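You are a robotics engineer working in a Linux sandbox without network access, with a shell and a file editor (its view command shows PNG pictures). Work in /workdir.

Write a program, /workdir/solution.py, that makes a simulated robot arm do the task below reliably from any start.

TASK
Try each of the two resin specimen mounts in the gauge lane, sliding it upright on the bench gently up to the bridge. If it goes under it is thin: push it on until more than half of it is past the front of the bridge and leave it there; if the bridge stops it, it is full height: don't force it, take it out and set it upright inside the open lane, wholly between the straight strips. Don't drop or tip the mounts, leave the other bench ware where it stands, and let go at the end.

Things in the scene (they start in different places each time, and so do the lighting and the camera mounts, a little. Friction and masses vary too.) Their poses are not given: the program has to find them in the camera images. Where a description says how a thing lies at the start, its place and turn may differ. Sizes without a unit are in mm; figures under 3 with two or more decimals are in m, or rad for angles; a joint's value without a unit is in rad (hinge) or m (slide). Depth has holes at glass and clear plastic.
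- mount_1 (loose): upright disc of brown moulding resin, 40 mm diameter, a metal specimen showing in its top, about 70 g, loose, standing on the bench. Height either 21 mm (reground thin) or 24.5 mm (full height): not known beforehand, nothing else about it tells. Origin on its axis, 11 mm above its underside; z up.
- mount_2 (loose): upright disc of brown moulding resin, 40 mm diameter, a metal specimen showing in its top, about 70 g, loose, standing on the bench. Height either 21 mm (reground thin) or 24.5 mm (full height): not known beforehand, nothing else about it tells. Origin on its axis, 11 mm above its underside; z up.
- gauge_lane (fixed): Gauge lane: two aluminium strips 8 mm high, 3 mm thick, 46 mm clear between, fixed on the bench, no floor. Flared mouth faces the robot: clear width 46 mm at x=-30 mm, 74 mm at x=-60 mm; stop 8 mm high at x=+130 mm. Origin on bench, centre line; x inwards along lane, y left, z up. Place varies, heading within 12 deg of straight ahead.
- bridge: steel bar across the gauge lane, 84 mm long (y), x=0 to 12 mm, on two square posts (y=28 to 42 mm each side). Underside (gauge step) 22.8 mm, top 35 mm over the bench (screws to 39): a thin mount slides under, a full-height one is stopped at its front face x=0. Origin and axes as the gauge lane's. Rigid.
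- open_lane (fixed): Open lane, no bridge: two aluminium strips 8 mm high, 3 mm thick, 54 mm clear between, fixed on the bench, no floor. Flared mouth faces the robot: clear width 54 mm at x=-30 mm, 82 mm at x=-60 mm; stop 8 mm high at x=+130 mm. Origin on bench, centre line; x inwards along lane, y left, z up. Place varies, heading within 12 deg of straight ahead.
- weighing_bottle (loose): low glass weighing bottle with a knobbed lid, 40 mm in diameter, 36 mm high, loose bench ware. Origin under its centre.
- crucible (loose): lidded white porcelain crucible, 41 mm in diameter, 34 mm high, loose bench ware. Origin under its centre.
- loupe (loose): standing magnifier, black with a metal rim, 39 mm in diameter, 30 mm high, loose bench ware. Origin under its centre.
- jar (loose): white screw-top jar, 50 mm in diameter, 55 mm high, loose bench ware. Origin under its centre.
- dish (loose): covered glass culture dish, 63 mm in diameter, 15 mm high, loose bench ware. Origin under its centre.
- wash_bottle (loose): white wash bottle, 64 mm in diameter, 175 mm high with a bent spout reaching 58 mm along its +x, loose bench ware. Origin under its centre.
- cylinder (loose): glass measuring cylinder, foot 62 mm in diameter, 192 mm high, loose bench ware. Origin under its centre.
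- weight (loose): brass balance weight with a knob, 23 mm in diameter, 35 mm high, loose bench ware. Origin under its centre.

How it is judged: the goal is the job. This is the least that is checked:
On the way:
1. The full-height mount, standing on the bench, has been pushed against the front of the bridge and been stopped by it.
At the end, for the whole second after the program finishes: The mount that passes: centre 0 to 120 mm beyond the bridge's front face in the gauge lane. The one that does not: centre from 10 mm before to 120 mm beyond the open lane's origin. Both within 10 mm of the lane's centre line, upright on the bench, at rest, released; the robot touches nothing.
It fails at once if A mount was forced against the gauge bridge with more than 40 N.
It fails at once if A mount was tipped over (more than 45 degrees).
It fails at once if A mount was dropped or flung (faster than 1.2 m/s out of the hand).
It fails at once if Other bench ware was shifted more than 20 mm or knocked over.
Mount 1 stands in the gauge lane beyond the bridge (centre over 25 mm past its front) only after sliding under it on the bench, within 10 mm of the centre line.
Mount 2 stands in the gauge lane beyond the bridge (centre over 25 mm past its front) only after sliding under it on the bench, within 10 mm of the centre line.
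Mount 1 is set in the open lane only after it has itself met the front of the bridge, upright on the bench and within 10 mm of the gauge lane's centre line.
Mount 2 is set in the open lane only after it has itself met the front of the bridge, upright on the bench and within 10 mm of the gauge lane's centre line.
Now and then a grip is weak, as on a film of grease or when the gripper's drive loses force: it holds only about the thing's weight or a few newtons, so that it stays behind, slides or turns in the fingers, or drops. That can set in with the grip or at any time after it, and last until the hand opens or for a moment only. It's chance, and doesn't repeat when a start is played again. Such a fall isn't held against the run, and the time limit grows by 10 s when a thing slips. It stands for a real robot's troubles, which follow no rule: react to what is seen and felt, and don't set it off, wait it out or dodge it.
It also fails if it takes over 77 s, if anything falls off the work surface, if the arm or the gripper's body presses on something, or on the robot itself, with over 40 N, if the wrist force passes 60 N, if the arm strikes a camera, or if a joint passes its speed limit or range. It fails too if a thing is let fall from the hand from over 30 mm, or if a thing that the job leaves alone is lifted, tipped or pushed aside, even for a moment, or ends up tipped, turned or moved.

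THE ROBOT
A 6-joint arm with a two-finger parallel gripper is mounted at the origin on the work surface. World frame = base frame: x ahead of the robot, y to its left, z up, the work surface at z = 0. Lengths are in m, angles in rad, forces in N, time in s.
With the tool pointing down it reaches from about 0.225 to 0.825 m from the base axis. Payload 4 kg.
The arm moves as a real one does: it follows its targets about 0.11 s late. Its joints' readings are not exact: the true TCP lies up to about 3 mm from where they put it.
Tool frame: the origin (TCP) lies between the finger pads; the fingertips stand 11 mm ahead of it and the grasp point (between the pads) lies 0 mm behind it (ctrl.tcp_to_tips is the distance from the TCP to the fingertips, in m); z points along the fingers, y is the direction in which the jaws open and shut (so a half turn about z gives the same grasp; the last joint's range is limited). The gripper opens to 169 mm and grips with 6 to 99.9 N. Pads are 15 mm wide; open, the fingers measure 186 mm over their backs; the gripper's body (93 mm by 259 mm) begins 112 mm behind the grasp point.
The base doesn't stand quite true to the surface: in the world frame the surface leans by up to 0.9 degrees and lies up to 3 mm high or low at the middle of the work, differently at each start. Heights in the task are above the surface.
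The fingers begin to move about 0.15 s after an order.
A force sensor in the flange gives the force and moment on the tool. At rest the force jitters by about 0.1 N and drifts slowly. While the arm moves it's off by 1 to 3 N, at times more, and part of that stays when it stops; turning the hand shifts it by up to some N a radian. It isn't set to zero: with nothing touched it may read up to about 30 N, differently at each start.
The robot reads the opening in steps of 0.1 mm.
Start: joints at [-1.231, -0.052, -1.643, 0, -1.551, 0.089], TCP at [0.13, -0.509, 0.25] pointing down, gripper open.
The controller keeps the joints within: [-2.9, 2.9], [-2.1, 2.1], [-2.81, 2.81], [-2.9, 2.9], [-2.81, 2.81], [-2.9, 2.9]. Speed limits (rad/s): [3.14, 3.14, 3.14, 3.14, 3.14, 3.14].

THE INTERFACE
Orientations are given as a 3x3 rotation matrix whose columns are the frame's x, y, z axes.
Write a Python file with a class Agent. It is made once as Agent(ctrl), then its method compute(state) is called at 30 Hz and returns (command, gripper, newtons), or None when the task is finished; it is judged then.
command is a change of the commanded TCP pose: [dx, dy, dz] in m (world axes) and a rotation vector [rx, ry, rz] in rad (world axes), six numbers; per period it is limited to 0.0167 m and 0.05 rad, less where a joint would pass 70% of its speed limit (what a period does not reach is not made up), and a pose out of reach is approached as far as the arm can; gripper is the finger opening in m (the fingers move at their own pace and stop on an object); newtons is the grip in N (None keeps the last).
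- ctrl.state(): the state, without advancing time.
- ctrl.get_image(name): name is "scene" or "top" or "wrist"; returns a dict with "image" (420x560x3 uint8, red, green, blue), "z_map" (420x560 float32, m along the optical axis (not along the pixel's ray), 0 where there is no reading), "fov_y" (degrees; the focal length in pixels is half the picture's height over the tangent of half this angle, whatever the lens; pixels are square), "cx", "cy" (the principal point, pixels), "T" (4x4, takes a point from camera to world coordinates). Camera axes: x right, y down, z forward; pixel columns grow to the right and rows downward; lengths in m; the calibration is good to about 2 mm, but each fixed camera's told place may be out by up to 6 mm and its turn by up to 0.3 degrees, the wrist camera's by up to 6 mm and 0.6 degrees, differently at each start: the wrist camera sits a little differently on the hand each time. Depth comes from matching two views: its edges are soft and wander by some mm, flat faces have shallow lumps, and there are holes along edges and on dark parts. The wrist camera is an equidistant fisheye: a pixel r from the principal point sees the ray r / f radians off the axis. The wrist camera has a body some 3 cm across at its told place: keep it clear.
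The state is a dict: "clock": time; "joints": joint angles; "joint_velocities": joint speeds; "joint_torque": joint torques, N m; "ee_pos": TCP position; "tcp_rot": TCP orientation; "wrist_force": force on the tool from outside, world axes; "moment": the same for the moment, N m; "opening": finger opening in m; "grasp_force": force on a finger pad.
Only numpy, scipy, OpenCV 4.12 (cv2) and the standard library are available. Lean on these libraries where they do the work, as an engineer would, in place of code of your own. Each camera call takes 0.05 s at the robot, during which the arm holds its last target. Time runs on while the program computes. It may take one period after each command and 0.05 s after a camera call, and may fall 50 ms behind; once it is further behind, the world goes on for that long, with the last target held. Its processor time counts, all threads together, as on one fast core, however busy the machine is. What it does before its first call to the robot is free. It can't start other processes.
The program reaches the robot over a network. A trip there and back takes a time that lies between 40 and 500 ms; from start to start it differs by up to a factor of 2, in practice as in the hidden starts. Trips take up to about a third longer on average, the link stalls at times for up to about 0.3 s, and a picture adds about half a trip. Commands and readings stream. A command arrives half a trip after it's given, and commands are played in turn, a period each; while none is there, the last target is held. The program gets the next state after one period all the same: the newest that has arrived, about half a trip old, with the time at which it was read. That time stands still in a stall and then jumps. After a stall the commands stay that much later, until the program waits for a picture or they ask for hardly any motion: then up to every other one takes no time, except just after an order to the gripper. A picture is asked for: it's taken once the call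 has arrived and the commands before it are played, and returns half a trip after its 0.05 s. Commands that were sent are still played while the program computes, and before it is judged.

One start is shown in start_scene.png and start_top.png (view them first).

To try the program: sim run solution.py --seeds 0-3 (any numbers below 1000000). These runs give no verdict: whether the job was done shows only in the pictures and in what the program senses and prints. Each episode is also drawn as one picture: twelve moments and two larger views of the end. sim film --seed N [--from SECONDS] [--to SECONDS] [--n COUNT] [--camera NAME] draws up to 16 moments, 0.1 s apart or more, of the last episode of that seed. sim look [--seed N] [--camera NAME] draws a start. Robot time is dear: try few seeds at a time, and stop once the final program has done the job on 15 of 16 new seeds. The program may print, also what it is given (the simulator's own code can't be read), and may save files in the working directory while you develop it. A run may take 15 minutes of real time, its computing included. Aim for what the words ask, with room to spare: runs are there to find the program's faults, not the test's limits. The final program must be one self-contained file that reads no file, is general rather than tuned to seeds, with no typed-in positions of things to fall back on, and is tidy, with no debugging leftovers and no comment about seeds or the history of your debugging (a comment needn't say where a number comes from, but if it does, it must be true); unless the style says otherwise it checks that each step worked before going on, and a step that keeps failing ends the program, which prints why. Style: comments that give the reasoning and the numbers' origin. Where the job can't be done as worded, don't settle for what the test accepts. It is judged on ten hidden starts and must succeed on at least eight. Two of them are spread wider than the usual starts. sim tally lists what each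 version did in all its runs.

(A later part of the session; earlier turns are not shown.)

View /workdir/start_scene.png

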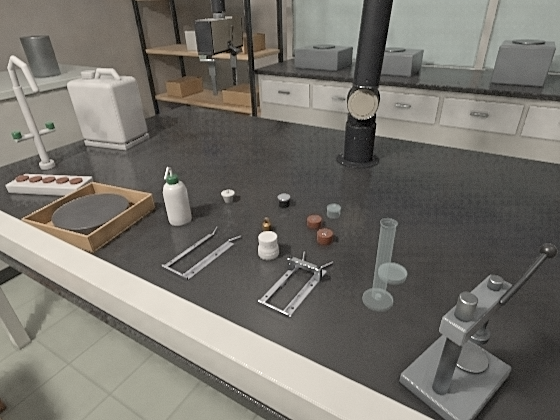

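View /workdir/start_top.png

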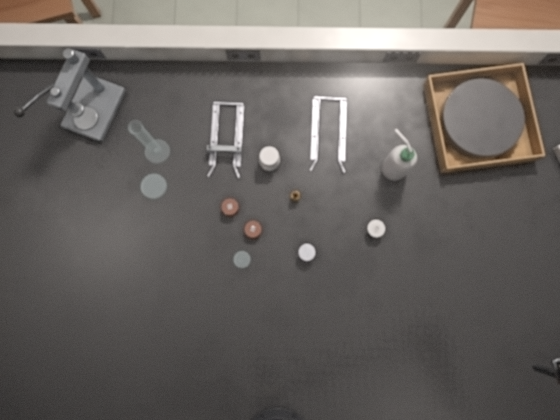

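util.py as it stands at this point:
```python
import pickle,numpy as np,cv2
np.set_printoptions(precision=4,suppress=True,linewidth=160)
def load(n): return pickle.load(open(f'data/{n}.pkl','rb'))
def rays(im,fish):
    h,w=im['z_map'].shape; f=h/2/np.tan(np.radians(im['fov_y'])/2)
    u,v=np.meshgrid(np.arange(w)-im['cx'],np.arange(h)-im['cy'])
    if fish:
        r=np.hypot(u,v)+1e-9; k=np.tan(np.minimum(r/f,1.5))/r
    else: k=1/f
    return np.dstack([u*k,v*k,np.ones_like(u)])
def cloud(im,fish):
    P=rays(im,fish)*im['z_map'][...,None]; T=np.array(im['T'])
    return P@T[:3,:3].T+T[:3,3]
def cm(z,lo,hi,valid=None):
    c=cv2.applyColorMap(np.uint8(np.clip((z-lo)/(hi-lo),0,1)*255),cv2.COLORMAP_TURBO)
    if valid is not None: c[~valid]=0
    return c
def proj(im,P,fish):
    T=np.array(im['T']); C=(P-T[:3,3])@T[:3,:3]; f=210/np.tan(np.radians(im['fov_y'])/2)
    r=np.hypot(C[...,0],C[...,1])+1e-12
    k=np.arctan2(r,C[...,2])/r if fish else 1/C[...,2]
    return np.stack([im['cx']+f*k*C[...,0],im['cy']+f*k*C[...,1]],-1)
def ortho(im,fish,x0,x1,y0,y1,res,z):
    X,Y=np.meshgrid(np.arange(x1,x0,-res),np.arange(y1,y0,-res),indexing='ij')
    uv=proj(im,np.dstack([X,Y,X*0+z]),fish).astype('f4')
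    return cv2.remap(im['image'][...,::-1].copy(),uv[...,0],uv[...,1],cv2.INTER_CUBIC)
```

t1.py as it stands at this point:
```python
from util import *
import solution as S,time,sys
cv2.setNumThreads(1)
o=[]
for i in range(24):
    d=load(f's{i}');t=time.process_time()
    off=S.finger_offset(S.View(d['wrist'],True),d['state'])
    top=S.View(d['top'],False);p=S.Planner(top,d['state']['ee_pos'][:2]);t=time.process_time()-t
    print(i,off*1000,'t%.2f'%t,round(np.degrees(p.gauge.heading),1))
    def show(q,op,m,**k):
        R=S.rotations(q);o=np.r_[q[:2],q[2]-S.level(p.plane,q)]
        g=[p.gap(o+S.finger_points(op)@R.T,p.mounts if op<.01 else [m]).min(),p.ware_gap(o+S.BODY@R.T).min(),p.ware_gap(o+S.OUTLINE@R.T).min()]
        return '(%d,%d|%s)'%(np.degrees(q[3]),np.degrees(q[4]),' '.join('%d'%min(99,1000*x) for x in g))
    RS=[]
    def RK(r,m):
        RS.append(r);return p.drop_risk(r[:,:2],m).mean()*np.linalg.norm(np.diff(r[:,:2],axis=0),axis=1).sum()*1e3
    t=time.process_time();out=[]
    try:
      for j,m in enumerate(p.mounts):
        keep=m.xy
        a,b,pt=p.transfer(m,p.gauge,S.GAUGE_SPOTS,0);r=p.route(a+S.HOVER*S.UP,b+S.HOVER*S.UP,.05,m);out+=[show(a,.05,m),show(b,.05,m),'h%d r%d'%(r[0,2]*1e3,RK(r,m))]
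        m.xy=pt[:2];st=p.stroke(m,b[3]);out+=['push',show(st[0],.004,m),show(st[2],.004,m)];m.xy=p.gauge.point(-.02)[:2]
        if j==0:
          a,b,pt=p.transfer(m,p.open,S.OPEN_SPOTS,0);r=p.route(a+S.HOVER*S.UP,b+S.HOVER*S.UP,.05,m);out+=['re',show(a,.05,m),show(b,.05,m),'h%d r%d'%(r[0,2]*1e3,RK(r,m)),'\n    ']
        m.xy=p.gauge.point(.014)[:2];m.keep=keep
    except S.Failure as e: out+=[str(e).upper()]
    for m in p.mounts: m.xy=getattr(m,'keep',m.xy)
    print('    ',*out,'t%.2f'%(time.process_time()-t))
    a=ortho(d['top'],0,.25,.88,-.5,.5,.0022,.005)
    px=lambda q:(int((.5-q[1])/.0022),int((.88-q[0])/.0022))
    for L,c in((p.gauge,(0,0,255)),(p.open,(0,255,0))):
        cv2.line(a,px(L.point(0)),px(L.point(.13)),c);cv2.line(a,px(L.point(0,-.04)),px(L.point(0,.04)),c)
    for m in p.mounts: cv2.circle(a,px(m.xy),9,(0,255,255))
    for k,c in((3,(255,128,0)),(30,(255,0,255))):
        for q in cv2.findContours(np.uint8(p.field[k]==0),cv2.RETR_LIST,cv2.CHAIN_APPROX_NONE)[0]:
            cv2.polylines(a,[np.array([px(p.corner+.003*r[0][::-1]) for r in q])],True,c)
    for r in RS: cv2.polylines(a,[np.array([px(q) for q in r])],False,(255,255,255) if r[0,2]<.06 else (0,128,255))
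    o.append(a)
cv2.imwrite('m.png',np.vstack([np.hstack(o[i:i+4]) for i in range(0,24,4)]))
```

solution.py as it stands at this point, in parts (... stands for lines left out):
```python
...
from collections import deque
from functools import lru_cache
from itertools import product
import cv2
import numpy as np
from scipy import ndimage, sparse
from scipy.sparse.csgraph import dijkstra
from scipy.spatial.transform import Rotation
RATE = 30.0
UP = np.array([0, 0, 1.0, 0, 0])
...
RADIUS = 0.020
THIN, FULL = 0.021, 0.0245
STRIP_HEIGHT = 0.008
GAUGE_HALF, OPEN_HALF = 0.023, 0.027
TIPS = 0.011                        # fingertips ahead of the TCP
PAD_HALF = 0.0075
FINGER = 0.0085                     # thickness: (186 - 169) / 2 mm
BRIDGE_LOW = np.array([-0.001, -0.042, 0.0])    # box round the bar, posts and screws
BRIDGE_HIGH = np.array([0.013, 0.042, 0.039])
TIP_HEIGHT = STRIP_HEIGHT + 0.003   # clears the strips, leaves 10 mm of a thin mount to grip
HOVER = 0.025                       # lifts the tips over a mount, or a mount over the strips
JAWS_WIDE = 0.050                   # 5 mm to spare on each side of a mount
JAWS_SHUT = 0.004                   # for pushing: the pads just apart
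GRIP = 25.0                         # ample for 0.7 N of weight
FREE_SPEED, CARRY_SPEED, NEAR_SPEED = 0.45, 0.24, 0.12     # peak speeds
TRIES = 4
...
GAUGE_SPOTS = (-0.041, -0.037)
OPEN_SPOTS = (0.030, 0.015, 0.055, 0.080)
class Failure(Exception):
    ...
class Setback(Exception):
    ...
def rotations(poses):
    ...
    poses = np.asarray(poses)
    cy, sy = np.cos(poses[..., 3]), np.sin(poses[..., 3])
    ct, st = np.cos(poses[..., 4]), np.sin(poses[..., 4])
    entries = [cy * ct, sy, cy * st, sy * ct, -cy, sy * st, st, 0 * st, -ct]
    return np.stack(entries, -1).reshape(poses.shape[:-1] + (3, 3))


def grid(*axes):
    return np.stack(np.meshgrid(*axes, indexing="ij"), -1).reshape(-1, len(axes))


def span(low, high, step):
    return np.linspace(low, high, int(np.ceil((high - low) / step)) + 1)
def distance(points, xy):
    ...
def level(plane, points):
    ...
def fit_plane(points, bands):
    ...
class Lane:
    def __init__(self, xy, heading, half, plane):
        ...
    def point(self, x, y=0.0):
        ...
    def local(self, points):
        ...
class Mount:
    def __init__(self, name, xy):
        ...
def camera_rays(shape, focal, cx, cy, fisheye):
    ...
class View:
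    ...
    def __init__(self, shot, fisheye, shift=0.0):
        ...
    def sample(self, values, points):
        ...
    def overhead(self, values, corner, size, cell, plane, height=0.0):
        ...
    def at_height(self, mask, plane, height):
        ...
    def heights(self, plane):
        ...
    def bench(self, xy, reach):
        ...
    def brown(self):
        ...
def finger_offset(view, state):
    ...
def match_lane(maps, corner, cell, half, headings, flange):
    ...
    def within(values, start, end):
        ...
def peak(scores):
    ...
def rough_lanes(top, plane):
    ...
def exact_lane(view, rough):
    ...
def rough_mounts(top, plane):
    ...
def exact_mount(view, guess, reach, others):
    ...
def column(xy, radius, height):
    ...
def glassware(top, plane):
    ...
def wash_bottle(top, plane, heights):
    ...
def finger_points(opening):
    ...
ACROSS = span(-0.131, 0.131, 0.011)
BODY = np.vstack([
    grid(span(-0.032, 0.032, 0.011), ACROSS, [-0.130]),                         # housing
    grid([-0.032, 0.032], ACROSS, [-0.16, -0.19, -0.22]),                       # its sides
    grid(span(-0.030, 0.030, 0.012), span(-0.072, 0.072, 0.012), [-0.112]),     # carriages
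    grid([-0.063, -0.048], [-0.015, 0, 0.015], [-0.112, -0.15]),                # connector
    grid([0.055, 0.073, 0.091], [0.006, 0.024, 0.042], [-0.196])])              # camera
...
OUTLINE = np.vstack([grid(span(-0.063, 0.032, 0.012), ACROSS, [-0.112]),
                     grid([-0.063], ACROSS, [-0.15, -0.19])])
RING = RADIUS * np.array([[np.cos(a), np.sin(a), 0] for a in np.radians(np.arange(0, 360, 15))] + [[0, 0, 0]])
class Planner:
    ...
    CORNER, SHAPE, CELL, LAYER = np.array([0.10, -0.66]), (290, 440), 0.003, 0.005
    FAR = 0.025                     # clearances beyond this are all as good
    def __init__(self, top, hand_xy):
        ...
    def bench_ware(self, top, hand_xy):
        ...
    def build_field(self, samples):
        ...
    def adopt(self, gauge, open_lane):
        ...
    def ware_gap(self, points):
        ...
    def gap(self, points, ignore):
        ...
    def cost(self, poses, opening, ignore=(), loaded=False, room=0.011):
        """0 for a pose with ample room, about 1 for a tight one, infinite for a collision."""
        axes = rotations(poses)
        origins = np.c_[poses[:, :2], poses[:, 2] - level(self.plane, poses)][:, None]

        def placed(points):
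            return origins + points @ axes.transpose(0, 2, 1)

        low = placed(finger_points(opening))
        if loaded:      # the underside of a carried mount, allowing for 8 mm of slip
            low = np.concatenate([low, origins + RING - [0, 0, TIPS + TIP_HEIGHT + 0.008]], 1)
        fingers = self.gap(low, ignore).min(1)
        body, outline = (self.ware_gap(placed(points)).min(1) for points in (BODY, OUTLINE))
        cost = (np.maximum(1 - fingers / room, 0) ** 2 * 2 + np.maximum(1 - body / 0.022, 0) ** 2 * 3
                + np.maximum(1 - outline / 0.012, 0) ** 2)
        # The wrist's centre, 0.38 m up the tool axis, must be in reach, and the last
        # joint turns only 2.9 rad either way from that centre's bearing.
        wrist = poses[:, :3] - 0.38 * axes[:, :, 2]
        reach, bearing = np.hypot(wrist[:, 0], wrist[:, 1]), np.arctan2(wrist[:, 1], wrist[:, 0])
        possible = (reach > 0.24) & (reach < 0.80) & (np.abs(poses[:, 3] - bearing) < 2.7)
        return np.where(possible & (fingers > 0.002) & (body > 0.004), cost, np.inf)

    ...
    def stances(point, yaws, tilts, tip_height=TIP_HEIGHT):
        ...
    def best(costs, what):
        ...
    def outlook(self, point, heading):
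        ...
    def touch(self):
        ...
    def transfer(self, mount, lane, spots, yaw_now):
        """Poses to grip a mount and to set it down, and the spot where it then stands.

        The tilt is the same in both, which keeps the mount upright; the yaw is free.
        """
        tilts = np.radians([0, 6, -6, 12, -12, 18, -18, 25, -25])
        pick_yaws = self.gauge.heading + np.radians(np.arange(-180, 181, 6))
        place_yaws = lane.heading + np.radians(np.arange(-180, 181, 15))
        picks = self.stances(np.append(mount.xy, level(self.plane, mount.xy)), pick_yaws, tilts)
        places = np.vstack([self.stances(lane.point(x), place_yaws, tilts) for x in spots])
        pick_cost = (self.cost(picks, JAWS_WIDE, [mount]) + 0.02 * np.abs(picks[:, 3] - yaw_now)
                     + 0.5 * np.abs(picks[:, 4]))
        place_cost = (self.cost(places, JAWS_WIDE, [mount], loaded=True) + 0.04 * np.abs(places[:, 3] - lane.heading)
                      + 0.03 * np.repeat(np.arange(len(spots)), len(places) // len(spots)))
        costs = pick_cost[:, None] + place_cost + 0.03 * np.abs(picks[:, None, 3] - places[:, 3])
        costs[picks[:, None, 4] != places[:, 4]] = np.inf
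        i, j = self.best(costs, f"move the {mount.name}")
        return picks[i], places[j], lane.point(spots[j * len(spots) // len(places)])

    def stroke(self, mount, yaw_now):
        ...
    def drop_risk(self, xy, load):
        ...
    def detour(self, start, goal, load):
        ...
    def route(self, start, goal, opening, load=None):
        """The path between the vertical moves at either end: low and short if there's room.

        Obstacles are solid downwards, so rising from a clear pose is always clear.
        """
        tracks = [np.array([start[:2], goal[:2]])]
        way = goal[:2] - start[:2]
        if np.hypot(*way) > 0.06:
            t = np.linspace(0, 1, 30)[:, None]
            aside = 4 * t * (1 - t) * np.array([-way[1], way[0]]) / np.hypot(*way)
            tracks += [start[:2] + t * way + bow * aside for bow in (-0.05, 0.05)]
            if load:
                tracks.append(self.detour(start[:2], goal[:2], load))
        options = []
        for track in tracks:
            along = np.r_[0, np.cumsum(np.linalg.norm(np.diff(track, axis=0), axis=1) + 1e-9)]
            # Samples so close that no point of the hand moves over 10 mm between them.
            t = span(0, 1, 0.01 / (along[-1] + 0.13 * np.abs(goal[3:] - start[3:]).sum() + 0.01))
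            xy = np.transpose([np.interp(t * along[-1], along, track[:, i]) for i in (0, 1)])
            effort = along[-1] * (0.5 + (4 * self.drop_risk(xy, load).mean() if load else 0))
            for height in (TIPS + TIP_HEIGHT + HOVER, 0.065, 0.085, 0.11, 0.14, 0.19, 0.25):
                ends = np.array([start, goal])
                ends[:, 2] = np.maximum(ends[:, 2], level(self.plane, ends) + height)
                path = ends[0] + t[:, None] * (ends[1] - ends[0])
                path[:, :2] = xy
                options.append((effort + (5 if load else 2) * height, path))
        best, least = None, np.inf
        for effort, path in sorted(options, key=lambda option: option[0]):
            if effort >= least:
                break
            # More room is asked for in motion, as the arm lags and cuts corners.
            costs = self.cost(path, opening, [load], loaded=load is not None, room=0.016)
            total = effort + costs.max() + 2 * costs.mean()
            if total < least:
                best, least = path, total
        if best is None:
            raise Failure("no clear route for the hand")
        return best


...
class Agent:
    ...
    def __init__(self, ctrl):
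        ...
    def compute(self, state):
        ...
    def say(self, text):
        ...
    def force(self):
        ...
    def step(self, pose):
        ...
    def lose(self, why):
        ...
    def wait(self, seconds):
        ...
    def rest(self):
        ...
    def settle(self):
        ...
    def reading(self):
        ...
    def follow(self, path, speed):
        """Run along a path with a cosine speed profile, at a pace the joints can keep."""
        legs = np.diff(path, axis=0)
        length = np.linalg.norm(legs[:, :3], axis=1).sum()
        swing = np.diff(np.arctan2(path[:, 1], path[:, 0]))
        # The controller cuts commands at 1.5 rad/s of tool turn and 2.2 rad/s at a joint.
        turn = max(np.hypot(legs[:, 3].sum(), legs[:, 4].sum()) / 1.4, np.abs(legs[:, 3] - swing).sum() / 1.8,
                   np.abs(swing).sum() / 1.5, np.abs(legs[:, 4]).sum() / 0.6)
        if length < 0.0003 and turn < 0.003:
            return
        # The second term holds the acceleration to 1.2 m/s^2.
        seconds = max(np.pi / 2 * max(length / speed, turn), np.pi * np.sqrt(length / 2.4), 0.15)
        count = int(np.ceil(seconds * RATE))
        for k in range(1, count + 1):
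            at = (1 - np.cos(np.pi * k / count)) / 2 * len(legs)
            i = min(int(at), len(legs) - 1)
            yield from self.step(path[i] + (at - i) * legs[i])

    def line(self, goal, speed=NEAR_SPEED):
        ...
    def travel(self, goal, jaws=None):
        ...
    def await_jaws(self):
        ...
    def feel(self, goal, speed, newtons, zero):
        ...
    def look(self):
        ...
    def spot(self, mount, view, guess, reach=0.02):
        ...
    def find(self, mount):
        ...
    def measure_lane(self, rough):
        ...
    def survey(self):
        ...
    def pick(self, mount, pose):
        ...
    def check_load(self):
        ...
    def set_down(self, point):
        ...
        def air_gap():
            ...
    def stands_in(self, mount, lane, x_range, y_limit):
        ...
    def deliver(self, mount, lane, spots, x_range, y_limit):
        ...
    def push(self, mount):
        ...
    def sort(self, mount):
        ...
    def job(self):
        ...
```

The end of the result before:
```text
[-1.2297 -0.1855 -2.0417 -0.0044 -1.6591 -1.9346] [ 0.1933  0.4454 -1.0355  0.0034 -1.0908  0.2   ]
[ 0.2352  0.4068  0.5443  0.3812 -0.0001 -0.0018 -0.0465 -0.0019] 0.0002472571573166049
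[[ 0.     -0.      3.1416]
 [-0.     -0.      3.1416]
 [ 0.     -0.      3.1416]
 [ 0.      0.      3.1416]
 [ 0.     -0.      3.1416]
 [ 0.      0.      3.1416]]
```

```bash
cd /workdir; python3 - <<'E'
s=open('solution.py').read()
def rep(a,b):
    global s
    assert s.count(a)==1,(a,s.count(a)); s=s.replace(a,b)
rep('''def grid(*axes):''','''def joint_angles(poses):
    """The arm's joints for an array of poses, near enough to check ranges and speeds.

    The link lengths are fitted to logged joint and TCP readings.
    """
    shoulder, upper, fore, hand, offset = 0.235, 0.407, 0.544, 0.381, 0.0465
    axes = rotations(poses)
    x, y, z = (poses[:, :3] - hand * axes[:, :, 2] - [0, 0, shoulder]).T
    out = np.sqrt(np.maximum(x * x + y * y - offset ** 2, 1e-6))
    reach = np.hypot(out, z)
    base = np.arctan2(y, x) + np.arctan2(offset, out)
    elbow = -np.arccos(np.clip((reach ** 2 - upper ** 2 - fore ** 2) / (2 * upper * fore), -1, 1))
    pitch = np.arctan2(out, z) + np.arctan2(-upper * np.sin(elbow), fore + upper * np.cos(elbow))
    wrist = Rotation.from_euler("ZY", np.c_[base, pitch]).as_matrix().transpose(0, 2, 1) @ axes
    spin = np.arctan2(-wrist[:, 2, 1], wrist[:, 2, 0])
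    spin += 2 * np.pi * np.round((base - poses[:, 3] - spin) / (2 * np.pi))
    return np.c_[base, pitch + elbow, elbow, np.arctan2(wrist[:, 1, 2], wrist[:, 0, 2]),
                 -np.arccos(wrist[:, 2, 2]), spin]


def grid(*axes):''')
a=s.index("        # The wrist's centre, 0.38");b=s.index("        return np.where(possible")
s=s[:a]+'''        # Keep off the joints' limits, the stretched elbow and the straight wrist.
        joints = np.abs(joint_angles(poses))
        possible = (joints[:, 2:] > [0.7, -1, 0.3, -1]).all(1) & (joints[:, 2:] < [2.7, 1.2, 2.5, 2.7]).all(1)
'''+s[b:]
a=s.index("        swing = np.diff(np.arctan2");b=s.index("        if length < 0.0003")
s=s[:a]+'''        # The controller cuts commands at 1.5 rad/s of tool turn and 2.2 rad/s at a joint.
        turn = max(np.hypot(legs[:, 3].sum(), legs[:, 4].sum()) / 1.4,
                   np.abs(np.diff(joint_angles(path), axis=0)).max() * len(legs) / 1.8)
'''+s[b:]
rep("18, -18, 25, -25])","18, -18, 24, -24, 29, 34])")
rep("np.radians(np.arange(-180, 181, 6))","np.radians(np.arange(-180, 181, 5))")
rep("options.append((effort + (5 if load else 2) * height, path))","options.append((effort + (5 if load else 2) * height, path, between))")
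rep("""            t = span(0, 1, 0.01 / (along[-1] + 0.13 * np.abs(goal[3:] - start[3:]).sum() + 0.01))
""","""            sweep = along[-1] + 0.13 * np.abs(goal[3:] - start[3:]).sum() + 0.01
            t = span(0, 1, 0.01 / sweep)
            between = np.minimum(np.minimum(t, 1 - t) * sweep / 0.025, 1)    # tight ends are a given
""")
rep("for effort, path in sorted","for effort, path, between in sorted")
rep("""            total = effort + costs.max() + 2 * costs.mean()
""","""            if np.isinf(costs).any():
                continue
            total = effort + (costs * between).max() + 2 * costs.mean()
""")
open('solution.py','w').write(s)
s=open('t1.py').read()
s=s.replace("r=p.route(a+S.HOVER*S.UP,b+S.HOVER*S.UP,.05,m);out+=['re'","r=p.route(a+S.HOVER*S.UP-np.r_[.004*p.gauge.ahead,0,0,0],b+S.HOVER*S.UP,.05,m);out+=['re',S.joint_angles(a[None])[0,3:].round(2)")
open('t1.py','w').write(s)
E
python3 -c "
from util import *
import solution as S
log,im=load('probe')
for l in log[::120]:
  st=l[4];R=st['tcp_rot'];print(S.joint_angles(np.array([np.r_[st['ee_pos'],np.arctan2(R[0,1],-R[1,1]),0]]))[0]-st['joints'])
I=im
for k in 'ab':
  v=S.View(im[k+'_wrist'],True)
  for xy,h,hf in(((.6544,-.1138),2.5,.023),((.6544,.138),-7.5,.027)):
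    L=S.exact_lane(v,S.Lane(xy,np.radians(h),hf,np.zeros(3)))
    if L is None: print(None);continue
    H=v.heights(L.plane);x,y=L.local(v.points);m=(abs(H-.035)<.002)&(abs(y)<.05)&(abs(x)<.03)
    print(k,L.xy,np.degrees(L.heading),[np.percentile(q[m],[2,50,98]) for q in(x,y)] if m.any() else '')
for k in 'acdef':
  v=S.View(im[k+'_wrist'],True)
  for g in((.446,-.13),(.5375,.151)): print(k,g,S.exact_mount(v,np.array(g),.02,[]))
"
rm m.png; OMP_NUM_THREADS=1 python3 t1.py | grep -o -E '^[0-9]+ |re .*|NO.*'|paste - -
```

```text
[ 0.0024  0.0006  0.0001 -0.0034  0.0006  0.0025]
[-0.0021  0.0032  0.0037  0.0034 -0.0028 -0.0032]
[ 0.0004  0.0048  0.0056 -0.0008 -0.0053  0.0006]
[ 0.0005 -0.0053 -0.0074 -0.001   0.0092  0.0008]
[-0.0011  0.0025  0.0018  0.0012 -0.0005 -0.0014]
[-0.0025  0.0012  0.0011  0.0037  0.0003 -0.0042]
[-0.0025 -0.0011 -0.001   0.0035  0.0023 -0.0026]
a [ 0.6493 -0.1103] 2.5 [array([0.0011, 0.0061, 0.0108]), array([-0.0372, -0.0008,  0.0389])]
a [0.6475 0.142 ] -7.499999999999999 
b [ 0.6497 -0.1107] 2.5 [array([0.0004, 0.0056, 0.0106]), array([-0.0388, -0.0013,  0.0379])]
b [0.6473 0.142 ] -7.499999999999999 
a (0.446, -0.13) None
a (0.5375, 0.151) (array([0.5334, 0.1537]), np.float64(0.02652115969387519), np.float64(0.014403883470031175))
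c (0.446, -0.13) (array([ 0.4455, -0.1296]), np.float64(0.020226157897481785), np.float64(0.007677540040877792))
c (0.5375, 0.151) None
d (0.446, -0.13) (array([ 0.4461, -0.1304]), np.float64(0.020422363375235623), np.float64(0.005434186086191181))
d (0.5375, 0.151) None
e (0.446, -0.13) (array([ 0.4448, -0.1261]), np.float64(0.018786164570246615), np.float64(0.013063440270152167))
e (0.5375, 0.151) (array([0.5337, 0.1558]), np.float64(0.025008768814471755), np.float64(0.015874878887508676))
f (0.446, -0.13) None
f (0.5375, 0.151) (array([0.5356, 0.1543]), np.float64(0.025392827321340367), np.float64(0.015701851317018373))
0 	re [-0.08 -1.08  0.73] (-12,6|11 24 21) (5,6|60 60 60) h54 r53 
1 	re [ 0.   -1.12 -0.27] (10,0|11 60 60) (12,0|60 38 38) h44 r78 
2 	re [-0.07 -1.09  0.68] (-10,6|11 31 28) (-10,6|60 60 60) h55 r79 
3 	re [ 0.   -1.18 -0.15] (2,0|11 25 27) (-37,0|60 43 13) h114 r68 
4 	re [-0.   -1.13  0.63] (-10,0|11 60 60) (-7,0|34 60 60) h48 r76 
5 	re [-0.16 -0.38  0.24] (-14,34|4 12 0) (-10,34|60 47 47) h40 r91 
6 	re [ 0.   -1.18  0.33] (-2,0|11 48 48) (-2,0|52 37 22) h47 r33 
7 	re [ 0.   -1.17  0.06] (-5,0|11 60 60) (37,0|60 45 45) h85 r83 
8 	re [ 0.   -1.14  0.13] (7,0|11 60 60) (42,0|60 45 20) h87 r33 
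9 	re [-0.   -1.17 -0.17] (7,0|11 60 60) (10,0|60 24 22) h41 r36 
10 	re [ 0.   -1.15  0.41] (-7,0|11 60 60) (7,0|48 60 50) h49 r48 
11 	re [ 0.   -1.12  0.32] (-10,0|11 60 60) (-40,0|38 23 21) h46 r61 
12 	re [-0.   -1.19  0.02] (-7,0|11 20 18) (-40,0|60 51 28) h110 r45 
13 	re [ 0.22 -0.41 -0.33] (-5,34|9 22 8) (-12,34|60 60 15) h50 r53 
14 	re [ 0.   -1.19 -0.13] (7,0|11 60 60) (-40,0|60 42 20) h87 r82 
15 	re [-0.   -1.13  0.63] (-10,0|11 60 60) (-2,0|60 55 45) h88 r151 
16 	re [ 0.04 -1.03 -0.37] (-2,6|11 20 14) (7,6|60 60 60) h52 r71 
17 	re [-0.1  -0.95  0.46] (-2,12|10 24 21) (2,12|24 60 60) h51 r45 
18 	re [ 0.   -1.21  0.11] (-10,0|11 60 60) (-42,0|60 56 24) h113 r69 
19 	re [ 0.03 -0.38 -0.04] (-14,34|7 21 14) (0,34|34 60 55) h43 r41 
20 	re [ 0.   -1.14 -0.23] (0,0|11 42 37) (10,0|60 60 60) h54 r46 
21 	re [ 0.   -1.19  0.3 ] (-10,0|11 60 60) (-82,0|49 31 31) h48 r67 
22 	re [ 0.   -1.16 -0.15] (2,0|11 32 32) (7,0|60 60 60) h51 r51 
23 	re [ 0.   -1.14  0.47] (-10,0|11 60 60) (-22,0|60 36 32) h111 r97
```

```bash
cd /workdir; python3 - <<'E'
s=open('solution.py').read()
def rep(a,b):
    global s
    assert s.count(a)==1,(a,s.count(a)); s=s.replace(a,b)
rep("""        costs = pick_cost[:, None]""","""        # Better still if the hand can come in low along the lane, turned as it is.
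        entry = places + np.r_[-0.07 * lane.ahead, HOVER, 0, 0]
        place_cost += 0.15 * np.minimum(self.cost(entry, JAWS_WIDE, [mount]), 1)
        costs = pick_cost[:, None]""")
open('solution.py','w').write(s)
E
cat > wrap.txt <<'E'

import pickle,time
_A=Agent
class Agent(_A):
    def __init__(s,c):
        super().__init__(c); s.L=[]; s.shots=[]; s.tag=''
    def where(s):
        g=s.steps; n=[]
        while g is not None and hasattr(g,'gi_code'): n.append(g.gi_code.co_name); g=g.gi_yieldfrom
        return '/'.join(n[1:-1])
    def look(s):
        shot=s.ctrl.get_image('wrist'); fix=s.state['tcp_rot']@s.camera_fix
        s.shots.append((s.state['clock'],shot,fix)); return View(shot,True,fix)
    def spot(s,m,v,g,reach=.02):
        r=super().spot(m,v,g,reach)
        if r:
            p=np.r_[m.xy,m.top]; gl=s.plan.gauge
            s.say(f"   see {m.name[:3]} d={np.round(1e3*(m.xy-g),1)} tool={np.round(1e3*(p-s.state['ee_pos'])@s.state['tcp_rot'],1)} lean={np.degrees(m.lean):.1f} h={m.height and round(float(m.height)*1e3,1)} lane={np.round(1e3*np.array(gl.local(m.xy)),1)} pose={np.round(np.degrees(s.pose[3:]))} op={s.state['opening']:.4f} gf={s.state['grasp_force']:.1f}")
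        else: s.say('   NOT seen')
        return r
    def compute(s,st):
        r=super().compute(st)
        s.L.append((s.where(),s.pose.copy(),s.jaws,st))
        if r is None:
            k=f'data/r_{time.time():.3f}.pkl'; pickle.dump((s.L,s.shots),open(k,'wb')); print(k)
        return r
E
cat solution.py wrap.txt > dev.py; sim run dev.py --seeds 3
```

```text
seed 3: ran (54.73 s, 0.76 s of it while the program computed)
  peaks (forces smoothed over 0.04 s; joint_speed as a share of its limit): {'wrist_N': 14.18, 'joint_speed': 0.28}
  printed:
      8.8 s  lanes measured; wrist camera corrected by [ 1.1 -0.1  4. ] mm
     11.1 s     see fir d=[3.3 0.5] tool=[ 3.   0.7 25.5] lean=0.7 h=None lane=[-205.8   -8.2] pose=[3. 0.] op=0.0500 gf=0.0
     13.5 s     see fir d=[0.5 0.4] tool=[ 0.5 -0.4  0.7] lean=0.7 h=21.0 lane=[-205.9   -8.3] pose=[ 2. -0.] op=0.0392 gf=25.0
     15.3 s     see fir d=[0.3 0.4] tool=[ 0.3 -0.4  0.9] lean=0.9 h=21.0 lane=[-40.5   0.3] pose=[3. 0.] op=0.0392 gf=25.0
     17.5 s     see fir d=[0.3 0.5] tool=[ 0.4 -0.6  0.7] lean=0.7 h=21.0 lane=[-40.9   0.2] pose=[3. 0.] op=0.0392 gf=25.0
     18.2 s     see fir d=[ 0.1 -0.3] tool=[ 0.5 -0.5  0.2] lean=0.7 h=21.0 lane=[-40.8  -0.2] pose=[2. 0.] op=0.0500 gf=0.0
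     25.2 s     see fir d=[-0.7  0. ] tool=[32.   0.2  0.8] lean=0.8 h=21.0 lane=[13.6  0.1] pose=[3. 0.] op=0.0040 gf=0.0
     25.2 s  first mount: pushed to x = 13.6, y = 0.1 mm with 0.4 N at the end
     25.2 s  first mount is thin and stays under the bridge
     27.7 s     see sec d=[3.7 0.7] tool=[ 4.3 -2.1 21.2] lean=0.7 h=None lane=[-101.3  270.6] pose=[ 2. -0.] op=0.0500 gf=0.0
     30.1 s     see sec d=[0.5 0.3] tool=[ 0.5 -0.2 -2.7] lean=0.4 h=24.5 lane=[-101.4  272.1] pose=[ 3. -0.] op=0.0393 gf=25.0
     32.5 s     see sec d=[0.7 0.7] tool=[ 0.7 -0.6 -2.6] lean=0.5 h=24.5 lane=[-40.3   0.6] pose=[3. 0.] op=0.0393 gf=25.0
     34.7 s     see sec d=[0.5 0.3] tool=[ 0.5 -0.3 -2.6] lean=0.7 h=24.5 lane=[-41.1  -0.4] pose=[3. 0.] op=0.0393 gf=25.0
     35.4 s     see sec d=[-0.  -0.4] tool=[ 0.4  0.1 -3.3] lean=0.7 h=24.5 lane=[-41.2  -0.7] pose=[3. 0.] op=0.0500 gf=0.0
     41.1 s     see sec d=[-0.5  0.2] tool=[31.6  0.2 -2.4] lean=0.4 h=24.5 lane=[-18.8   0.2] pose=[3. 0.] op=0.0040 gf=0.0
     41.1 s  second mount: pushed to x = -18.8, y = 0.2 mm with 10.7 N at the end
     43.0 s     see sec d=[ 0.5 -0.1] tool=[ 1.6 -0.2 22.7] lean=1.0 h=24.5 lane=[-18.3   0.1] pose=[ 2. -0.] op=0.0500 gf=0.0
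     45.5 s     see sec d=[-0.1  0.4] tool=[-0.  -0.4 -2.9] lean=0.8 h=24.5 lane=[-22.9   0.4] pose=[ 2. -0.] op=0.0393 gf=25.0
     49.5 s     see sec d=[-0.3  0.1] tool=[-0.2 -0.2 -2.7] lean=0.6 h=24.5 lane=[ 40.5 246.3] pose=[38. -0.] op=0.0393 gf=25.0
     51.6 s     see sec d=[-0.3  0.7] tool=[-0.1 -0.4 -2.8] lean=0.4 h=24.5 lane=[ 40.2 247.4] pose=[38. -0.] op=0.0393 gf=25.0
     52.3 s     see sec d=[ 0.3 -0.5] tool=[-0.2  0.1 -3.3] lean=0.4 h=24.5 lane=[ 40.5 246.9] pose=[38.  0.] op=0.0500 gf=0.0
     52.3 s  second mount is full height and stands in the open lane at x = 30.2, y = 0.3 mm
     52.3 s  done
    data/r_1799217847.493.pkl
seed 3 drawn, picture: /workdir/pics/film_26_3.png
1 run
```

View /workdir/pics/film_26_3.png

```bash
cd /workdir; cat > tl.py <<'E'
from util import *
import sys,itertools
L,shots=pickle.load(open(sys.argv[1],'rb'))
for k,g in itertools.groupby(L,key=lambda l:l[0]):
    g=list(g);F=np.array([l[3]['wrist_force'] for l in g]);d=F-F[0]
    print('%5.2f %4.2f %-60s'%(g[0][3]['clock'],len(g)/30,k),'dF',d[np.abs(d).argmax(0),range(3)].round(1),'err',((g[-1][3]['ee_pos']-g[-1][1][:3])*1e3).round(1))
E
python3 tl.py data/r_1799217847.493.pkl
```

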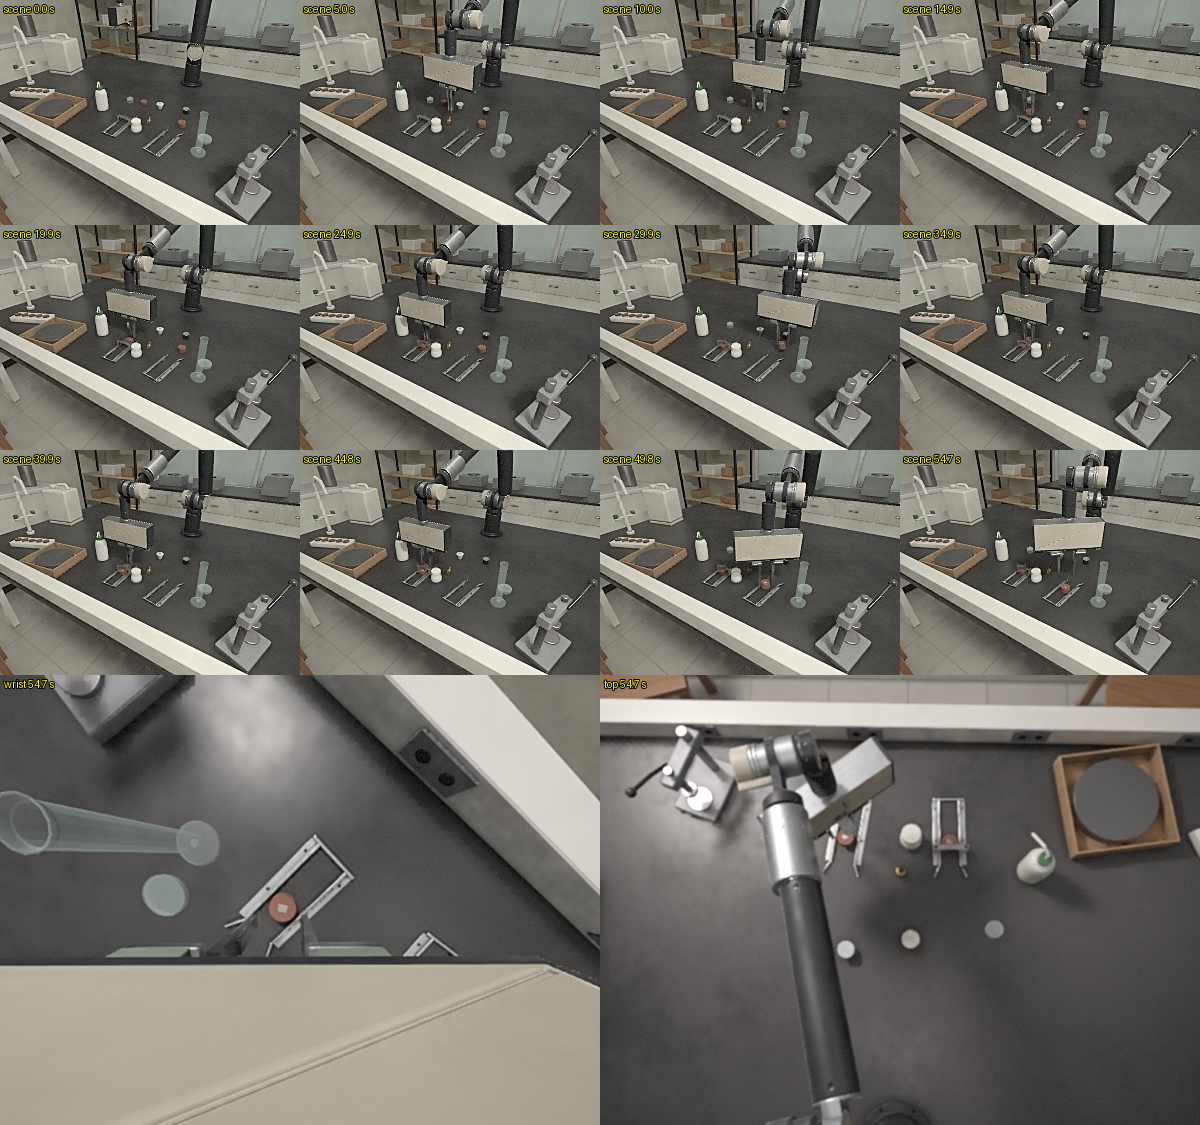

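```text
 0.00 0.77 survey/await_jaws                                            dF [-0.2  0.3 -0.3] err [ 0. -0.  0.]
 1.52 2.27 survey/measure_lane/travel/follow                            dF [-3.4 -2.5 -2.4] err [-13.5  -7.4   4. ]
 3.77 0.33 survey/measure_lane/travel/settle/rest                       dF [-1.5 -0.9 -0.7] err [-2.2 -0.2  0.4]
 4.12 1.07 survey/measure_lane/travel/follow                            dF [ 1.7 -5.1 -2.1] err [  0.9 -25.1  -1.8]
 5.34 0.30 survey/measure_lane/travel/settle/rest                       dF [ 1.  -1.9 -0.6] err [ 0.4 -0.6 -0.1]
 5.63 0.43 survey/travel/follow                                         dF [-1.2  0.5  2.9] err [-0.4 -0.7 22.5]
 6.22 0.43 survey/travel/line/follow                                    dF [1.4 1.4 1.8] err [ 0.9 -0.4 19.9]
 6.65 0.33 survey/travel/settle/rest                                    dF [-0.8 -0.9 -0.9] err [-0.  -0.5 -0.1]
 6.99 1.57 survey/feel                                                  dF [-0.5 -0.4  5.2] err [-0.2  0.6  3.4]
 8.56 0.23 survey/feel/rest                                             dF [-2.6 -0.6  7. ] err [-0.2  0.6  3.3]
 8.78 0.50 sort/deliver/pick/travel/line/follow                         dF [  6.    1.8 -17.2] err [ -2.8  -0.1 -27.5]
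 9.29 1.17 sort/deliver/pick/travel/follow                              dF [-3.3 -3.4 -2.9] err [15.8 24.6  1.9]
10.46 0.30 sort/deliver/pick/travel/line/follow                         dF [2.5 1.5 1. ] err [ 0.2  1.  16.1]
10.74 0.33 sort/deliver/pick/travel/settle/rest                         dF [-0.8 -0.3 -1.9] err [0.3 1.  0.4]
11.08 0.73 sort/deliver/pick/line/follow                                dF [-1.   1.2  0.8] err [ 0.7 -0.6  7.5]
12.02 0.27 sort/deliver/pick/settle/rest                                dF [-0.2 -0.4  0.4] err [-0.3 -0.6 -0.1]
12.28 0.43 sort/deliver/pick                                            dF [-0.3  1.5  0.5] err [-0.2  0.  -0.2]
12.71 0.10 sort/deliver/pick/wait                                       dF [ 0.  -0.3  0.2] err [-0.2  0.  -0.1]
12.81 0.33 sort/deliver/pick/line/follow                                dF [ 0.9  0.2 -3.3] err [ -3.1   0.5 -21.5]
13.15 0.40 sort/deliver/pick/settle/rest                                dF [ 1.  -1.1  2.9] err [-0.3  0.  -0.6]
13.54 1.10 sort/deliver/travel/follow                                   dF [-3.  -0.9  1.4] err [-13.   -1.8   0.9]
14.79 0.47 sort/deliver/travel/settle/rest                              dF [-1.  -0.4  0.3] err [ 0.2 -0.1  0.6]
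15.27 0.67 sort/deliver/set_down/line/follow                            dF [ 1.4 -0.4 -0.9] err [0.8 0.4 8.7]
16.11 0.30 sort/deliver/set_down/settle/rest                            dF [ 0.9 -0.4  1.4] err [ 0.1  0.5 -0.1]
16.41 0.70 sort/deliver/set_down/feel                                   dF [0.3 1.  4.1] err [-0.1 -0.1  2.5]
17.10 0.23 sort/deliver/set_down/feel/rest                              dF [-1.4  1.   5.7] err [-0.1 -0.1  2.4]
17.34 0.17 sort/deliver/set_down/line/follow                            dF [-0.1 -0.2  0.1] err [-0.1 -0.1  0. ]
17.51 0.33 sort/deliver/set_down/await_jaws                             dF [  1.8  -1.5 -11.4] err [ 0.3 -0.3 -0.5]
18.00 0.23 sort/deliver/set_down/settle/rest                            dF [-0.7 -0.4  0.7] err [ 0.1 -0.4 -0.6]
18.23 0.43 sort/push/travel/line/follow                                 dF [-1.7  0.6 -2.9] err [ -3.    0.3 -22.2]
18.83 0.40 sort/push/travel/follow                                      dF [2.4 0.8 1.4] err [17.8  0.5  2. ]
19.24 0.10 sort/push/travel/await_jaws                                  dF [-3.8  0.5  0.4] err [4.5 0.4 1.6]
19.33 0.43 sort/push/travel/line/follow                                 dF [2.8 0.7 2.3] err [ 1.4 -0.  20.6]
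19.77 0.33 sort/push/travel/settle/rest                                 dF [-1.1  1.8 -1.5] err [-0.1  0.1  0.5]
20.10 0.17 sort/push/line/follow                                        dF [-0.3  0.2  0.3] err [-0.1  0.1  0.5]
20.27 1.10 sort/push/feel                                               dF [-1.6 -0.7 -0.9] err [-4.2 -0.2 -0.1]
21.38 0.27 sort/push/feel/rest                                          dF [0.5 0.7 0.4] err [ 0.  0. -0.]
21.63 1.13 sort/push/feel                                               dF [0.6 0.6 0.7] err [-1.7 -0.2  0. ]
22.77 0.23 sort/push/feel/rest                                          dF [ 0.2 -0.3  0.5] err [-0.1 -0.1 -0. ]
23.01 1.20 sort/push/feel                                               dF [-0.6  0.7 -0.5] err [-4.4 -0.3 -0. ]
24.20 0.30 sort/push/feel/rest                                          dF [-0.4  0.4  0.4] err [ 0.3 -0.1 -0. ]
24.51 0.20 sort/push/line/follow                                        dF [-0.3  0.2 -0.4] err [ 6.   0.1 -0. ]
24.70 0.50 sort/push/settle/rest                                        dF [ 0.9 -0.4 -0.7] err [ 0.9  0.3 -0.1]
25.20 0.43 sort/deliver/pick/travel/line/follow                         dF [-2.5 -0.9 -2.3] err [ -2.7  -0.2 -20.1]
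25.84 1.10 sort/deliver/pick/travel/follow                              dF [ 1.9 -3.6  1.2] err [  8.5 -23.5   1.5]
26.93 0.30 sort/deliver/pick/travel/line/follow                         dF [-0.7 -2.   2.1] err [ 0.1  0.3 14.9]
27.24 0.50 sort/deliver/pick/travel/settle/rest                         dF [-0.5 -1.2 -1.4] err [-0.5 -1.7  0.2]
27.73 0.70 sort/deliver/pick/line/follow                                dF [2.7 1.  1.5] err [1.  1.8 9.5]
28.60 0.27 sort/deliver/pick/settle/rest                                dF [-0.5  0.6  0.7] err [-0.2  1.4  0.1]
28.86 0.40 sort/deliver/pick                                            dF [ 0.3  0.4 -0.3] err [-0.2 -0.  -0.2]
29.27 0.10 sort/deliver/pick/wait                                       dF [0.3 0.2 0.1] err [-0.2 -0.  -0.2]
29.37 0.33 sort/deliver/pick/line/follow                                dF [ 1.3  0.8 -3.6] err [ -3.3  -1.3 -20.4]
29.68 0.37 sort/deliver/pick/settle/rest                                dF [ 0.7 -0.6  2.7] err [-0.4 -0.1 -0.8]
30.06 1.97 sort/deliver/travel/follow                                   dF [-3.1  1.8  1.3] err [-9.8  3.7  0.7]
32.19 0.30 sort/deliver/travel/settle/rest                              dF [ 0.7 -0.4 -0.4] err [-0.1 -0.1  0.5]
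32.48 0.67 sort/deliver/set_down/line/follow                            dF [0.7 1.7 1.8] err [ 1.1 -0.2  9.2]
33.30 0.30 sort/deliver/set_down/settle/rest                            dF [-0.5 -0.6 -0.9] err [ 0.3 -0.1  0.2]
33.60 0.70 sort/deliver/set_down/feel                                   dF [0.8 0.6 4.5] err [-0.  -0.   2.5]
34.31 0.23 sort/deliver/set_down/feel/rest                              dF [-1.6  0.2  5.4] err [ 0.  -0.   2.4]
34.53 0.17 sort/deliver/set_down/line/follow                            dF [-0.5 -0.4  0.5] err [ 0. -0.  0.]
34.71 0.33 sort/deliver/set_down/await_jaws                             dF [  1.4  -0.7 -11.1] err [ 0.4 -0.  -0.6]
35.20 0.23 sort/deliver/set_down/settle/rest                            dF [-0.3 -0.2  0.6] err [ 0.1 -0.  -0.6]
35.43 0.43 sort/push/travel/line/follow                                 dF [ 1.1  0.9 -3.4] err [ -3.1   0.3 -21.2]
36.02 0.40 sort/push/travel/follow                                      dF [ 2.  -1.1  1.5] err [16.9  1.2  2. ]
36.42 0.10 sort/push/travel/await_jaws                                  dF [-4.2 -0.4  1.7] err [4.7 1.2 1.6]
36.51 0.43 sort/push/travel/line/follow                                 dF [2.7 0.4 2.4] err [ 1.7  0.1 23.2]
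36.95 0.33 sort/push/travel/settle/rest                                 dF [-0.3  0.1  0.7] err [-0.1  0.2  0.5]
37.29 0.17 sort/push/line/follow                                        dF [-0.4  0.2 -0.1] err [-0.1  0.1  0.5]
37.46 1.10 sort/push/feel                                               dF [-0.8 -0.5 -1.1] err [-4.9 -0.2 -0.1]
38.56 0.30 sort/push/feel/rest                                          dF [-0.5  0.7  0.3] err [-0.5  0.1 -0. ]
38.85 0.83 sort/push/feel                                               dF [-6.6  1.2  5.4] err [-3.8 -0.3 -0. ]
39.68 0.23 sort/push/feel/rest                                          dF [-3.1  0.6  2.1] err [-3.6 -0.5 -0.1]
39.92 0.30 sort/push/wait                                               dF [ 0.4 -0.3 -0.4] err [-3.6 -0.5 -0.1]
40.22 0.33 sort/push/line/follow                                        dF [ 6.2 -1.2 -5.5] err [ 5.8 -0.2  0. ]
40.56 0.50 sort/push/settle/rest                                        dF [ 3.3  1.2 -1.5] err [ 1.4  0.5 -0. ]
41.06 0.43 sort/deliver/pick/travel/line/follow                         dF [-1.  -0.9 -3. ] err [ -4.1  -0.2 -20.3]
41.86 0.37 sort/deliver/pick/travel/follow                              dF [2.3 1.8 1.7] err [-20.6  -2.4   1.5]
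42.23 0.13 sort/deliver/pick/travel/await_jaws                          dF [3.8 0.9 1.3] err [-4.6 -2.   1.4]
42.36 0.30 sort/deliver/pick/travel/line/follow                         dF [-1.9  1.2  1.6] err [-1.  -0.6 15.5]
42.67 0.33 sort/deliver/pick/travel/settle/rest                         dF [ 1.8 -0.5 -2.9] err [-1.  -0.4  0.4]
43.00 0.73 sort/deliver/pick/line/follow                                dF [ 0.7 -0.5  1.1] err [ 0.4 -0.1  7. ]
43.87 0.27 sort/deliver/pick/settle/rest                                dF [ 0.2 -0.6  0.4] err [-0.2 -0.  -0.2]
44.13 0.43 sort/deliver/pick                                            dF [0.6 0.3 0.4] err [-0.1  0.  -0.1]
44.57 0.10 sort/deliver/pick/wait                                       dF [-0.1 -0.3 -0.2] err [-0.1  0.  -0.1]
44.67 0.50 sort/deliver/pick/line/follow                                dF [ 2.1 -0.9  3.9] err [ -2.4   0.7 -19.6]
45.17 0.37 sort/deliver/pick/settle/rest                                dF [ 0.8 -0.8  3. ] err [-0.3  0.1 -0.5]
45.54 0.40 sort/deliver/travel/line/follow                              dF [-0.5  0.4 -1.7] err [ -0.1   0.1 -19.1]
46.08 2.63 sort/deliver/travel/follow                                   dF [ 4.3 -3.   2.7] err [-7.1  1.   0.9]
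48.72 0.40 sort/deliver/travel/line/follow                              dF [ 1.4 -1.9  2. ] err [ 2.4 -0.  23.5]
49.12 0.33 sort/deliver/travel/settle/rest                              dF [0.6 0.8 1.3] err [ 0.5 -0.5  0.3]
49.45 0.67 sort/deliver/set_down/line/follow                            dF [-0.6 -0.6  0.8] err [-0.2  0.4  8.1]
50.29 0.27 sort/deliver/set_down/settle/rest                            dF [ 0.5  0.5 -0.5] err [-0.4  0.4  0.1]
50.56 0.63 sort/deliver/set_down/feel                                   dF [-0.4  0.5  3.5] err [-0.1  0.4  2.3]
51.18 0.23 sort/deliver/set_down/feel/rest                              dF [-0.9  0.4  4.6] err [-0.   0.4  2.2]
51.42 0.17 sort/deliver/set_down/line/follow                            dF [-0.4 -0.2 -0.5] err [0.1 0.5 0. ]
51.59 0.33 sort/deliver/set_down/await_jaws                             dF [ 0.9  0.4 -8.9] err [ 0.3  0.5 -0.5]
52.08 0.23 sort/deliver/set_down/settle/rest                            dF [0.8 0.6 0.6] err [ 0.2  0.5 -0.5]
52.31 0.57 line/follow                                                  dF [ 0.8  0.7 -3.3] err [  0.1  -0.8 -18.7]
53.03 0.33 rest                                                         dF [-0.9 -0.6  1.6] err [-0.1 -0.7  0.5]
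53.37 0.03                                                              dF [0. 0. 0.] err [-0.2 -0.7  0.5]
```

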